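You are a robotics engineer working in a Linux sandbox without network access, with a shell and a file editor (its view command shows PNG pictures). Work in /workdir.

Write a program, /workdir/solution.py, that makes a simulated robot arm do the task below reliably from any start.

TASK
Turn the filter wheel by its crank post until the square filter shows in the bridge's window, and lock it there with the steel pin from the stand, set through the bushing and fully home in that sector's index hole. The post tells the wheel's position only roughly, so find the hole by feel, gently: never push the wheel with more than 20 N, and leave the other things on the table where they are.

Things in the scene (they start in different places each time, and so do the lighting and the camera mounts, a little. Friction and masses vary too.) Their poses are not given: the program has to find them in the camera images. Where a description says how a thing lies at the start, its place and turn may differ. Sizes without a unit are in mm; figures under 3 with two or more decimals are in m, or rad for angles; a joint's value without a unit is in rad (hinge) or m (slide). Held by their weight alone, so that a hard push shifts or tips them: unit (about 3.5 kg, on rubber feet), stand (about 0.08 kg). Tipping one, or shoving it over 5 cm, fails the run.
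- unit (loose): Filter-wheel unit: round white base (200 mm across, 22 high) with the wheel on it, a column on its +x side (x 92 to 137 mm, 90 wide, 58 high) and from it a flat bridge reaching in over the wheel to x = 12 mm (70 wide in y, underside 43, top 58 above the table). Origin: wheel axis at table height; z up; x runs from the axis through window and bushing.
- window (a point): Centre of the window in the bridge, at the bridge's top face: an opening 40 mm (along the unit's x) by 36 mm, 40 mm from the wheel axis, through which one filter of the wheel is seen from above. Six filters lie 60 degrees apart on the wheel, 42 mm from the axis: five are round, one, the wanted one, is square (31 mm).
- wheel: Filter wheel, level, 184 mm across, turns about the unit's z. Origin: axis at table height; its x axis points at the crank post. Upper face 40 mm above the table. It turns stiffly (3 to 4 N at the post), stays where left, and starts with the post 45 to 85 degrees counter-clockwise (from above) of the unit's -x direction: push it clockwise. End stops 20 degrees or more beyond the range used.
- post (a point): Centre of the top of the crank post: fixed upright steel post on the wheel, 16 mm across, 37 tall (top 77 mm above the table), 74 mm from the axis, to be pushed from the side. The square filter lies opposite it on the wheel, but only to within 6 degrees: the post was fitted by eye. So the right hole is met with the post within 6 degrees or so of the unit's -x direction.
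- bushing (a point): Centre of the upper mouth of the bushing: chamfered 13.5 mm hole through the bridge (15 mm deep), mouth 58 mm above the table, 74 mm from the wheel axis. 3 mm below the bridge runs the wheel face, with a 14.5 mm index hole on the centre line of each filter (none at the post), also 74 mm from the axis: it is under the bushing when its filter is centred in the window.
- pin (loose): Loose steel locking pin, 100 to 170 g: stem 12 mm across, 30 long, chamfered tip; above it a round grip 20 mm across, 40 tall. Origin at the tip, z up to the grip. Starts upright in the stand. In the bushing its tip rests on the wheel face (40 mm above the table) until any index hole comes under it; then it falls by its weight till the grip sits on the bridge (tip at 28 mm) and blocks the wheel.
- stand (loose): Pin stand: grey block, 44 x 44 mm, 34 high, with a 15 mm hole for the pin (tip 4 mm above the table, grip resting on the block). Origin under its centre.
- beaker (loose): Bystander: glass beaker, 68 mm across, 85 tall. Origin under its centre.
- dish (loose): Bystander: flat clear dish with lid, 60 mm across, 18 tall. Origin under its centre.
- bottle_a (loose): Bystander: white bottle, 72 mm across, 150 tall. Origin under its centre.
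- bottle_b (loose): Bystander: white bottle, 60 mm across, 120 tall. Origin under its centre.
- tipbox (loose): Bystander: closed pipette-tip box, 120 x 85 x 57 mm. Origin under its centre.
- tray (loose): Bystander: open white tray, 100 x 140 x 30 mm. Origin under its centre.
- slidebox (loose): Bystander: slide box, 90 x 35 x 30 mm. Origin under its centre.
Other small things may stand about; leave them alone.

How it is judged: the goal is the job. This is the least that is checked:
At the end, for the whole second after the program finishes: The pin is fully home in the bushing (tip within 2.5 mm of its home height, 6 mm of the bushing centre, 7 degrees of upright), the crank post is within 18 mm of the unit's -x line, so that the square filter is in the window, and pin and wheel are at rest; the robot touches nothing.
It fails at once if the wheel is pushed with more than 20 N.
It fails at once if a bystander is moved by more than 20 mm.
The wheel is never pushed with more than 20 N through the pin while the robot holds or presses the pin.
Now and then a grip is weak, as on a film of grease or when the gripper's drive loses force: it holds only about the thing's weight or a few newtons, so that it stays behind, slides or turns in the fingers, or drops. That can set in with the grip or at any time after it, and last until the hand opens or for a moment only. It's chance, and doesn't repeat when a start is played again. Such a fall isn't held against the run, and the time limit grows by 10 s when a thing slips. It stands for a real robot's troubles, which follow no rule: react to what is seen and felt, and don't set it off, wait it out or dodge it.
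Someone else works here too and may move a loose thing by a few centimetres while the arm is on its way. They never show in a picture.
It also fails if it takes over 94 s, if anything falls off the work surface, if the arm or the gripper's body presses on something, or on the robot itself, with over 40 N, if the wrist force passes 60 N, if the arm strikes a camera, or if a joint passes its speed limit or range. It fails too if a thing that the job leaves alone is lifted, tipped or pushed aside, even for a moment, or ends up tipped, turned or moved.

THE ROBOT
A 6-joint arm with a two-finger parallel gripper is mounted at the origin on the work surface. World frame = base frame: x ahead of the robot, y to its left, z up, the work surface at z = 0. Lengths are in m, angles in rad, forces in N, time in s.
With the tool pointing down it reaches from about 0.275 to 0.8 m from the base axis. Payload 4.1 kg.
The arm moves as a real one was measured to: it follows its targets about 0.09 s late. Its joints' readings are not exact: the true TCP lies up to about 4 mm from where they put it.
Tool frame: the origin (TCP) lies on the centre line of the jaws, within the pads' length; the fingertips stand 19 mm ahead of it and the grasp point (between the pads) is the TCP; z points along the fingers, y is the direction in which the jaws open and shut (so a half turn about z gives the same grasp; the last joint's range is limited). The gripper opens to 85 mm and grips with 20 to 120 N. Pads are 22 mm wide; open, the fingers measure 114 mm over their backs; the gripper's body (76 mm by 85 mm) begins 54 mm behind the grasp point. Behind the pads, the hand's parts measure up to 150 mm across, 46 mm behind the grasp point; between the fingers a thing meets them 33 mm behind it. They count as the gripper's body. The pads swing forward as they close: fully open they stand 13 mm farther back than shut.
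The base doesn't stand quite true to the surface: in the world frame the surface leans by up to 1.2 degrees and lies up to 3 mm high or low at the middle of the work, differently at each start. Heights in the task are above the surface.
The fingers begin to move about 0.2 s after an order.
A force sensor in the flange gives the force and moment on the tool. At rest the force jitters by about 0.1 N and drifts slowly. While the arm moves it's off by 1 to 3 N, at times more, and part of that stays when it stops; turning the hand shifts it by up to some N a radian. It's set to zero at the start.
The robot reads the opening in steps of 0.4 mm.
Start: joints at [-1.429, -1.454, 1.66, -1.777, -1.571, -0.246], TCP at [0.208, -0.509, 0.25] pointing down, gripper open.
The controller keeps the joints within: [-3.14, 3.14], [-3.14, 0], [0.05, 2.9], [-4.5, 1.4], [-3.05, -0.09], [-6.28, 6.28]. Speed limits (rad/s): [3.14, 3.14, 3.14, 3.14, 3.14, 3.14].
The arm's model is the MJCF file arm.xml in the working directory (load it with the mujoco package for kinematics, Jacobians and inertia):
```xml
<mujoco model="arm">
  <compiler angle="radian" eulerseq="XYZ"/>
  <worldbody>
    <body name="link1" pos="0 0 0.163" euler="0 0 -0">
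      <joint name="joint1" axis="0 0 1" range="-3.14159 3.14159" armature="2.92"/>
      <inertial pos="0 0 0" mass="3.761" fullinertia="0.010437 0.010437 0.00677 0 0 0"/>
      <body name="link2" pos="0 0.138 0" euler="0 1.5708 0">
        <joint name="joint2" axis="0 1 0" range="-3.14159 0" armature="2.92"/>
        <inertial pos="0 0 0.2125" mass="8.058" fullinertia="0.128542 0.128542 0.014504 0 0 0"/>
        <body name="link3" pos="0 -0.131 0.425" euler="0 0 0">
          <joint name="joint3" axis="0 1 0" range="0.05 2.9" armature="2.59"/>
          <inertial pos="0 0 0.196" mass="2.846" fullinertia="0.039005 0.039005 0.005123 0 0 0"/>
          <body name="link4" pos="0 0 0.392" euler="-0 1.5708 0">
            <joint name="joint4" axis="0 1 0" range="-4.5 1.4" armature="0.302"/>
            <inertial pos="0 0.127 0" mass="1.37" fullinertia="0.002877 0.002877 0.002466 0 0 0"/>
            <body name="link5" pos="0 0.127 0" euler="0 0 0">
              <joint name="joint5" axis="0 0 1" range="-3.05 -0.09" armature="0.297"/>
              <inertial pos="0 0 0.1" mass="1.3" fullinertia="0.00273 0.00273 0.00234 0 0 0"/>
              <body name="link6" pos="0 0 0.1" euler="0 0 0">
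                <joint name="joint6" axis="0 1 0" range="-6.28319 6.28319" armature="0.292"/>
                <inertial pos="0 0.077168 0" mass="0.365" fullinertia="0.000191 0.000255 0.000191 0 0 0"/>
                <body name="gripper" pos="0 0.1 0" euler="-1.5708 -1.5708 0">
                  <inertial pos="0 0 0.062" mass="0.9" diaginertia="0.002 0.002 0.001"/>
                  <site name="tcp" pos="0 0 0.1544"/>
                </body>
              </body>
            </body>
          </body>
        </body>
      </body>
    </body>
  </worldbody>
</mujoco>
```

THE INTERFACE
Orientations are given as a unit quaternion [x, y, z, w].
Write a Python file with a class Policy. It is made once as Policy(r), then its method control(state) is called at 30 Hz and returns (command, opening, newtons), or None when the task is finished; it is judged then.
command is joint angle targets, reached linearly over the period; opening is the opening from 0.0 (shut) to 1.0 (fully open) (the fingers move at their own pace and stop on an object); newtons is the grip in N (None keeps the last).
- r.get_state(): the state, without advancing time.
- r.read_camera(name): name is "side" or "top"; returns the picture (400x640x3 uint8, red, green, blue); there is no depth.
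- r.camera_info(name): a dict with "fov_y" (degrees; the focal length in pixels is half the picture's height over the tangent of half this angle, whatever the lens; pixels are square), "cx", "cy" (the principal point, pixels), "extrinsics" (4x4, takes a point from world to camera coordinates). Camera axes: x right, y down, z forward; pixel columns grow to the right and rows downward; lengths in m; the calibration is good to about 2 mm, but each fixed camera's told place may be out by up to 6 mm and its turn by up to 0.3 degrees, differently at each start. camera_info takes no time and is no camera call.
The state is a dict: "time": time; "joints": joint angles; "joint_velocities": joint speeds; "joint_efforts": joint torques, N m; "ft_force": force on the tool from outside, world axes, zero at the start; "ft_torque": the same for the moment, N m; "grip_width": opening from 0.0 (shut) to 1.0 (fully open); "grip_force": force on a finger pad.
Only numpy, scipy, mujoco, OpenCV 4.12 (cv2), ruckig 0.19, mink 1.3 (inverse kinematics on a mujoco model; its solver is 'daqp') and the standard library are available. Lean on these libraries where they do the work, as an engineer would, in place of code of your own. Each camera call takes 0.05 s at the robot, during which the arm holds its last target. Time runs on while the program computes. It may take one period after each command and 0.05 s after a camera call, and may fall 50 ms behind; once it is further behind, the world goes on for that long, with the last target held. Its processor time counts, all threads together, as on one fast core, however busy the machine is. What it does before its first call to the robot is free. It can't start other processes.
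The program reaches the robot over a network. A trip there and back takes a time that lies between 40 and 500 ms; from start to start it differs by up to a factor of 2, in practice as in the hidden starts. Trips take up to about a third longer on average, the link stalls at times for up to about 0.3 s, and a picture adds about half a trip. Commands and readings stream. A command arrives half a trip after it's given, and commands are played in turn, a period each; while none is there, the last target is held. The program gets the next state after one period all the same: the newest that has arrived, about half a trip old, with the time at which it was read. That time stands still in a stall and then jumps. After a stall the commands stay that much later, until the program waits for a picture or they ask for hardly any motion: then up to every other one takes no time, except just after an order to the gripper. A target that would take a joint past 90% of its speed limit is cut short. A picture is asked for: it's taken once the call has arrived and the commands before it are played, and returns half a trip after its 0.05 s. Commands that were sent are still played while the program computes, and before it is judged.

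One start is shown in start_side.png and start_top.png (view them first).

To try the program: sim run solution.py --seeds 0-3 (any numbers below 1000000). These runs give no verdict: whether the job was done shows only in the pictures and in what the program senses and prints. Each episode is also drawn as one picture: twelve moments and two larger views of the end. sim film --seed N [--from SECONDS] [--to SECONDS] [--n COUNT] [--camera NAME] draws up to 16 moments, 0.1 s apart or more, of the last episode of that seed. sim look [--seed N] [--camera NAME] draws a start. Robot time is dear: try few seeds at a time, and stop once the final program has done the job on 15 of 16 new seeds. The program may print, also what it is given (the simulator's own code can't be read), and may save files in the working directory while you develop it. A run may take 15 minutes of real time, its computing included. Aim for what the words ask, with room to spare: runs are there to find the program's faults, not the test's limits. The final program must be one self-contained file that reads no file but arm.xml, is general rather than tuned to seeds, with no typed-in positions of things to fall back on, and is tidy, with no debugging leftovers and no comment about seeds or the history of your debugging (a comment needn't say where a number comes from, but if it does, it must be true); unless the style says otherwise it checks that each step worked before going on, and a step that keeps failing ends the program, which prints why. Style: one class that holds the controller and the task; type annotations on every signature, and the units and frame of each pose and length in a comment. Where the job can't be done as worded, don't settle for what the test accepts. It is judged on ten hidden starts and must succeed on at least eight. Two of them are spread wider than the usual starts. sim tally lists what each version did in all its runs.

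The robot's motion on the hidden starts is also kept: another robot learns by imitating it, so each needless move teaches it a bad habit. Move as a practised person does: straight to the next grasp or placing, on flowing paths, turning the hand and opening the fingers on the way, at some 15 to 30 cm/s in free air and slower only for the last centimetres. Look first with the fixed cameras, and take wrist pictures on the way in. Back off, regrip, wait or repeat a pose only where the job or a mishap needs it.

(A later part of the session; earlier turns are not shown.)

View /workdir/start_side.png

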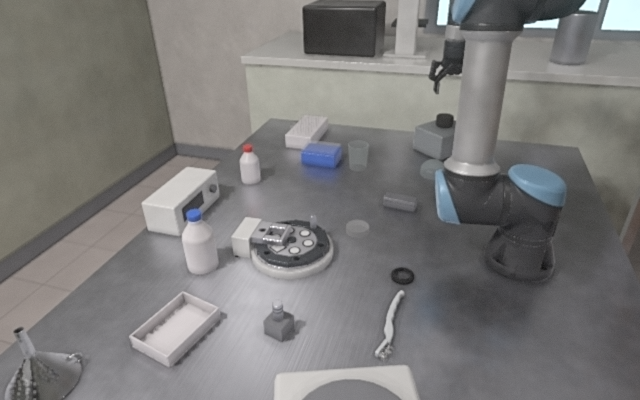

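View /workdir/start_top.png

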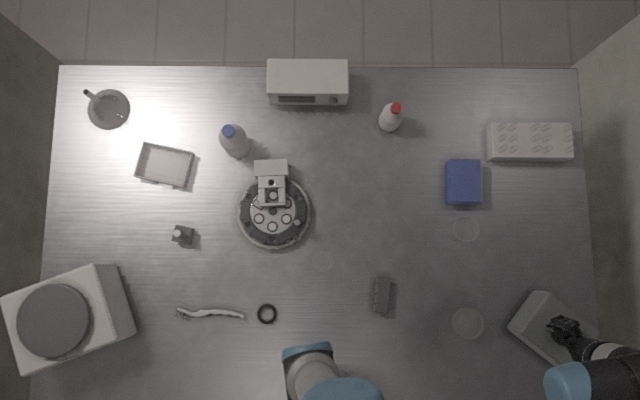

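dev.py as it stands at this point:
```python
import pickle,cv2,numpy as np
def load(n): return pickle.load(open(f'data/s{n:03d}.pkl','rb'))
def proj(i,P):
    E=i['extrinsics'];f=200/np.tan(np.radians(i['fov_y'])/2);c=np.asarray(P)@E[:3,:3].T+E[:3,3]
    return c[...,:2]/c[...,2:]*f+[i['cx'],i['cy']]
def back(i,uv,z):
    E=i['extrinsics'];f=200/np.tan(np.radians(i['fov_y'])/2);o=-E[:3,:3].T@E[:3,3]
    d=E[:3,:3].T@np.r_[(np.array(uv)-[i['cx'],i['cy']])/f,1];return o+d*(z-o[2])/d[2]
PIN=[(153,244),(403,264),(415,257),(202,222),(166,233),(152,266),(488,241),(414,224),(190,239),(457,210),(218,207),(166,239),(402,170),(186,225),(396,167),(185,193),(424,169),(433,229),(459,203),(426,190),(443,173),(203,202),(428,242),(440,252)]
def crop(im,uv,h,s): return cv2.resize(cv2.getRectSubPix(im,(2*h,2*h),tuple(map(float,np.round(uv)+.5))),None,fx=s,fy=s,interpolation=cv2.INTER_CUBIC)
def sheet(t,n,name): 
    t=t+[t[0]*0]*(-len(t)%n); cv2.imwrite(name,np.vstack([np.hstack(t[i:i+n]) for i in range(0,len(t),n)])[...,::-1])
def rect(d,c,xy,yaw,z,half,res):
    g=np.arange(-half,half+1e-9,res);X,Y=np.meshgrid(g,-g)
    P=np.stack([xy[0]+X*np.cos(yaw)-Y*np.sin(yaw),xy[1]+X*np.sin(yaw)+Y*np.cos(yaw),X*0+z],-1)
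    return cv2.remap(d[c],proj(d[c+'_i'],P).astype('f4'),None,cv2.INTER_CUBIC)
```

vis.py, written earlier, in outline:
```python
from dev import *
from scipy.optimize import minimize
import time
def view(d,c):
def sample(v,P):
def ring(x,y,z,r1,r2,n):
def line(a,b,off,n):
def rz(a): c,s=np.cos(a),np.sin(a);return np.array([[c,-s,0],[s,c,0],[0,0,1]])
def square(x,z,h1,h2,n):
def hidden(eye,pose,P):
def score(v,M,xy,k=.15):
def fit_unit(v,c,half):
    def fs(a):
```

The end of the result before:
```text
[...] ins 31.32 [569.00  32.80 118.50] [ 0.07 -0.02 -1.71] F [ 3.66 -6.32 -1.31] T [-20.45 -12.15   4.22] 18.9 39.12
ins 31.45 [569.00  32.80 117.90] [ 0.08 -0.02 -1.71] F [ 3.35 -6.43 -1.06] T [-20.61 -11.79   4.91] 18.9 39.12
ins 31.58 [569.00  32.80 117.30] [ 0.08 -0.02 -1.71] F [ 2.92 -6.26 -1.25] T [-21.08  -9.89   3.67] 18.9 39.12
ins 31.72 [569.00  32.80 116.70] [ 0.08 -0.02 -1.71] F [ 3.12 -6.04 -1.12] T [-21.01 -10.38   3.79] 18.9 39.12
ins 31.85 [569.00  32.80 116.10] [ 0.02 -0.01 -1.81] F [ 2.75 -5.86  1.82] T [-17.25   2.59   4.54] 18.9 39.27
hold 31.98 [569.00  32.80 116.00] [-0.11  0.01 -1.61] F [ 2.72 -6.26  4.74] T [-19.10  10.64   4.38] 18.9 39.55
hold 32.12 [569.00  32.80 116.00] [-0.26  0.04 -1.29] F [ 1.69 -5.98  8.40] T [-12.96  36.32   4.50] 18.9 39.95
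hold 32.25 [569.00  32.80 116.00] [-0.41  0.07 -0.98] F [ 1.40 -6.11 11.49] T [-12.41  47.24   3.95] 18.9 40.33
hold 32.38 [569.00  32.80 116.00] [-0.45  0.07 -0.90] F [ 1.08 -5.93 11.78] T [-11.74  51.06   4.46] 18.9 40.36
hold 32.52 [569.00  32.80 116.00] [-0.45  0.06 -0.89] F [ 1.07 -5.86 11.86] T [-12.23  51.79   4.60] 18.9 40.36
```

```bash
cd /workdir; cat > pp.py <<'E'
from dev import *
import sys
L,P=pickle.load(open(sys.argv[1],'rb'));t=[]
for d in P[1:]:
    p=d['p'][:3].copy();p[2]=.08
    t+=[crop(d['top'],proj(d['top_i'],p),105,2.1),crop(d['side'],proj(d['side_i'],p),105,2.1)]
sheet(t,4,'pics/z.png')
E
python pp.py data/exp0.pkl
```

View /workdir/pics/z.png

View /workdir/pics/film_25_0.png

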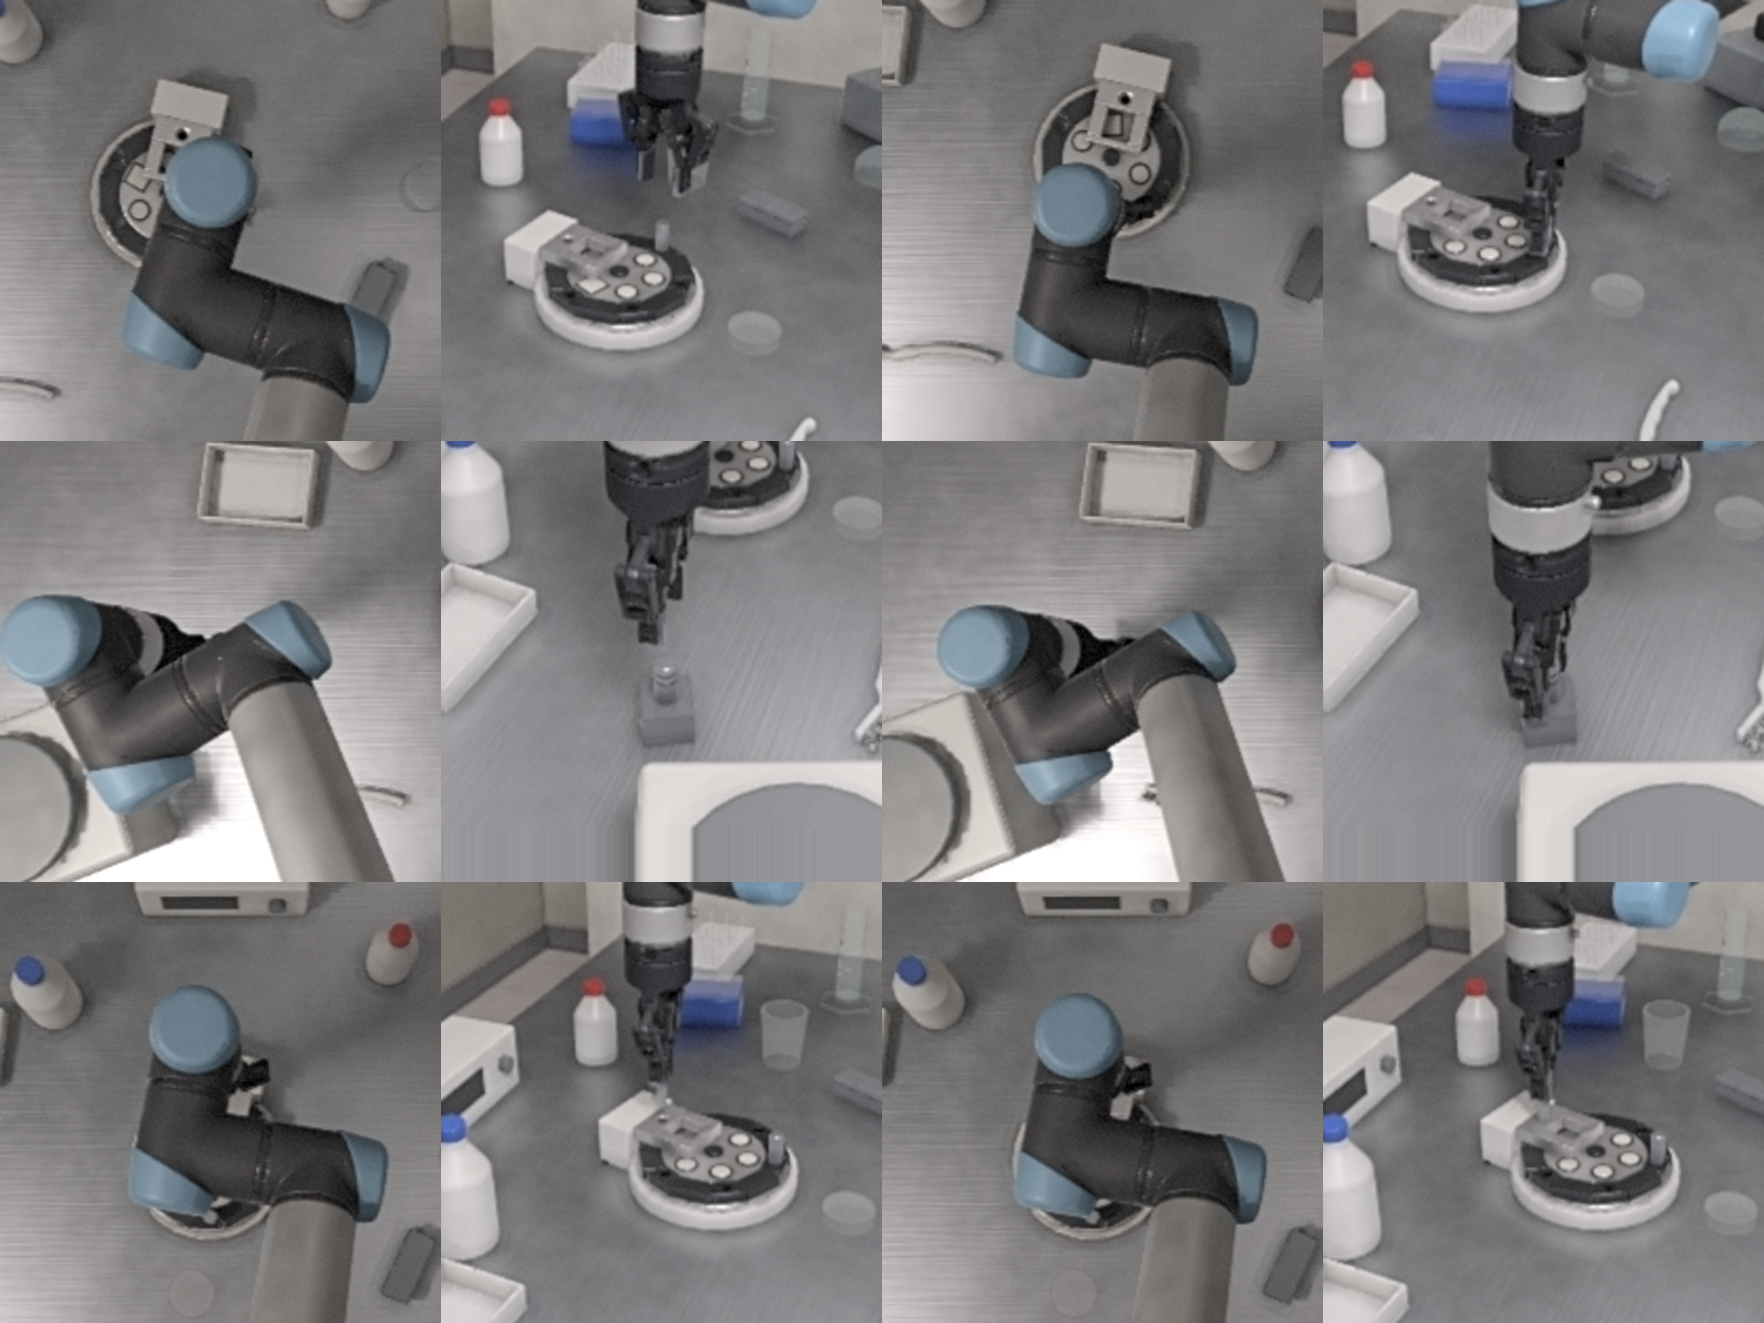

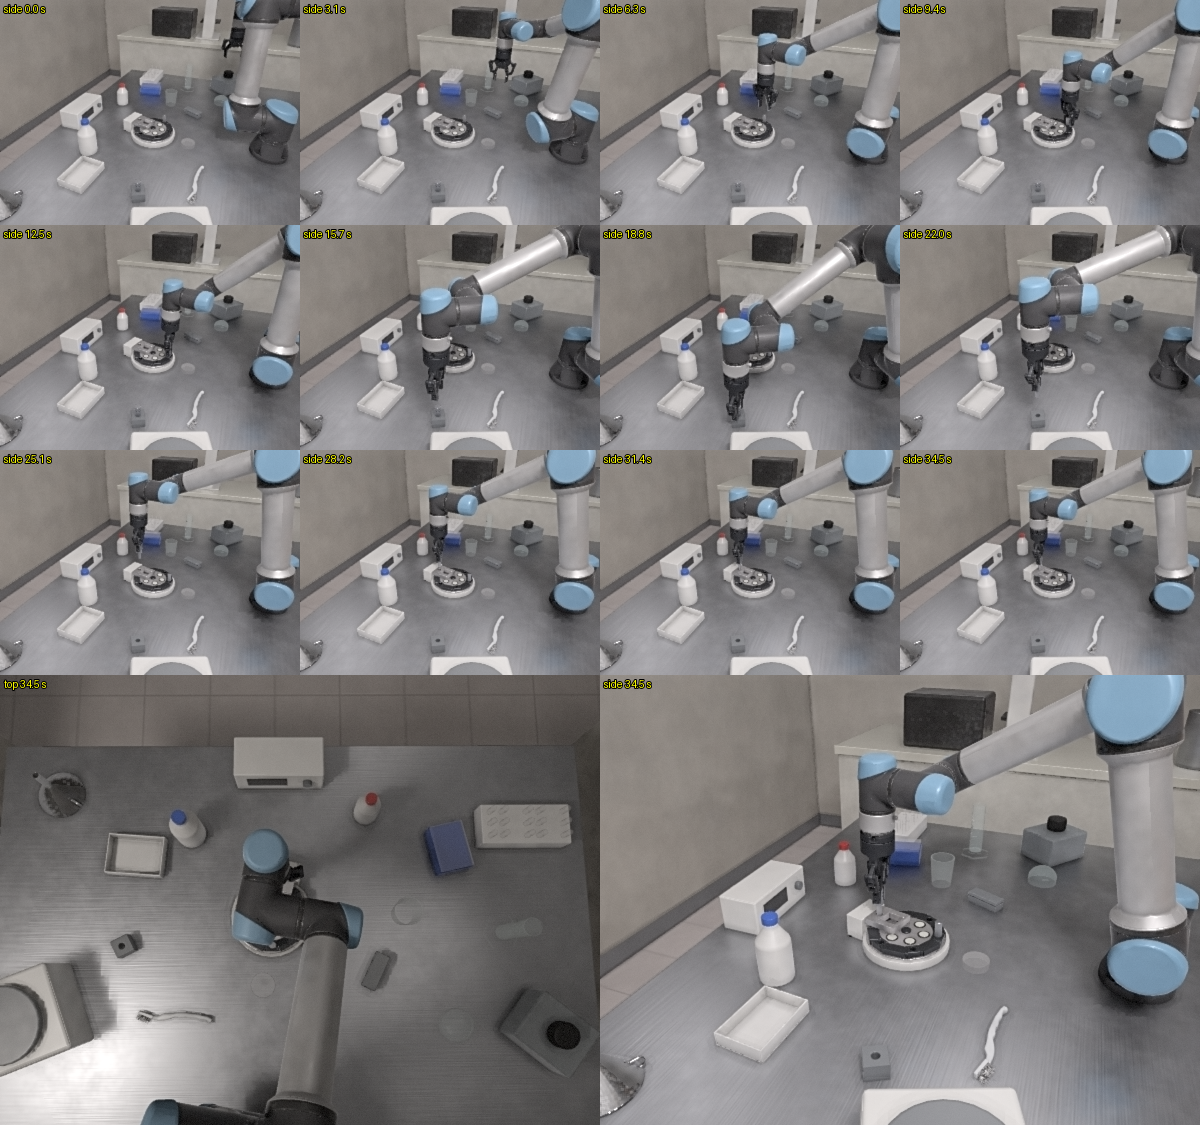

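```bash
cd /workdir; cat > an.py <<'E'
from vis import *
import mujoco,sys
from scipy.optimize import least_squares
np.set_printoptions(precision=2,suppress=True,linewidth=200)
L,P=pickle.load(open(sys.argv[1],'rb'))
def refit(v,p0):
    kd=~hidden(v['eye'],p0,DISC);kf=~hidden(v['eye'],p0,FILT@rz(p0[3]).T)
    def model(p):return cat(DISC[:,kd],FILT[:,kf]@rz(p[3]).T,BR@rz(p[2]).T)
    R=minimize(lambda p:-score(v,model(p),p[None,:2],.3)[0],p0,method='Nelder-Mead',options=dict(initial_simplex=p0+np.vstack([np.diag([.002,.002,.03,.03]),np.zeros(4)]),xatol=1e-4,fatol=1e-3))
    return R.x,-R.fun
u=fit_unit(view(P[0],'top'),(.55,0),.36)[0];u2=fit_unit(view(P[0],'side'),u[:2],.05)[0];a0=4.26349
for k,d in enumerate(P):
    for c,q in(('top',u),('side',u2)):
        q=q.copy()
        if k>1:q[3]=u[2]+np.radians(17)
        r,s=refit(view(d,c),q);print(d['tag'],c,r[:2]*1e3,np.degrees(r[2:]),round(s,2))
    im=d['top'].astype('f4');b=(im[...,2]-im[...,0])/(im.sum(2)+30)
    if k:
      for h in(.30,.31):
        p=d['p'][:3]+[0,0,h];v=view(d,'top');v['g']=b
        g=np.arange(-.015,.015,.0005);G=np.stack(np.meshgrid(g,g),-1).reshape(-1,2)
        best=max((s.max(),r,tuple(G[s.argmax()]*1e3)) for r in range(30,44) for s in [score(v,ring(0,0,p[2]*1e3,r-1.5,r+1.5,48),G+p[:2],.2)])
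        print('    cap',h,np.array(best[:2]),np.array(best[2]))
for t,s,p,m in L:
    if t in('touch','push') and 8.3<s['time']<8.6 or t=='rest' and s['time']>11.3:
        a=m[3]+np.pi*round((4-m[3])/np.pi);T=np.array([np.sin(a),-np.cos(a)]);post=m[:2]-T*(s['grip_width']*.085/2-.008)
        print(t,round(s['grip_force'],2),np.degrees(a),post*1e3,(post-u[:2])@T*1e3,(post-u[:2]-.074*np.array([np.cos(a0),np.sin(a0)]))@T*1e3,s['grip_width']*85)
print(np.degrees(a0-u[3]))
E
python an.py data/exp0.pkl
```

```text
 top [500.99  50.37] [-14.18  60.86] 0.82
 side [492.69  54.39] [-13.47  60.93] 0.49
go top [501.15  50.7 ] [-14.27  60.86] 0.47
go side [492.69  54.48] [-13.39  60.85] 0.49
    cap 0.3 [ 0.17 39.  ] [0.  4.5]
    cap 0.31 [ 0.17 39.  ] [-1.  4.]
rest top [500.98  50.36] [-14.21   0.25] 0.65
rest side [493.    54.74] [-13.59   0.47] 0.49
    cap 0.3 [ 0.16 39.  ] [-1.  1.]
    cap 0.31 [ 0.16 39.  ] [-1.5  0.5]
topin top [501.13  50.33] [-14.34   0.01] 0.85
topin side [492.83  54.4 ] [-3.84  0.24] 0.33
    cap 0.3 [ 0.12 38.  ] [2.  0.5]
    cap 0.31 [ 0.12 37.  ] [ 1.5 -5. ]
down2 top [501.2   50.34] [-14.32   0.2 ] 0.85
down2 side [493.61  55.19] [-18.33   2.4 ] 0.2
    cap 0.3 [ 0.12 38.  ] [ 1.5 -0.5]
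    cap 0.31 [ 0.12 38.  ] [ 0.5 -6. ]
hov top [502.99  49.38] [-11.48   1.09] 0.06
hov side [492.84  54.44] [-13.2    0.41] 0.49
    cap 0.3 [ 0.15 40.  ] [-1.  3.]
    cap 0.31 [ 0.16 39.  ] [-4.   1.5]
hold top [501.6   50.74] [-12.22   4.34] 0.09
hold side [492.99  54.36] [-11.52   0.36] 0.45
    cap 0.3 [ 0.15 40.  ] [-1.   2.5]
    cap 0.31 [ 0.16 39.  ] [-3.5  2. ]
push 0.0 244.279466211102 [468.44 -17.31] -0.03622454942382963 -0.03555709887343966 46.81370023419204
push 0.0 244.28015376377405 [467.99 -17.08] 0.46895594677951613 0.468735393044708 46.81370023419204
push 0.0 244.27877865946311 [467.54 -16.88] 0.9598729438298723 0.9614283973310092 46.81370023419204
push 0.0 244.28015375692254 [467.1  -16.66] 1.456922408935852 1.4567018640500822 46.81370023419204
push 0.0 244.28015375817202 [466.64 -16.44] 1.9590571826033285 1.9588366361038119 46.81370023419204
push 1.66 244.2801537418877 [466.25 -16.25] 2.3972097648342188 2.396989239366636 46.81370023419204
push 1.6 244.2622762346183 [465.9 -16.1] 2.752157684095766 2.775026739192762 46.81370023419204
push 1.62 244.0422594548451 [465.38 -15.88] 3.026531334187609 3.3335607827783593 46.81370023419204
push 1.63 243.57266362663572 [464.7  -15.56] 3.1624810275483686 4.075991661749703 46.81370023419204
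rest 1.4 186.20630508432606 [424.05  42.67] 0.6802384740125847 63.48617187353446 46.81370023419204
183.44071847943312
```

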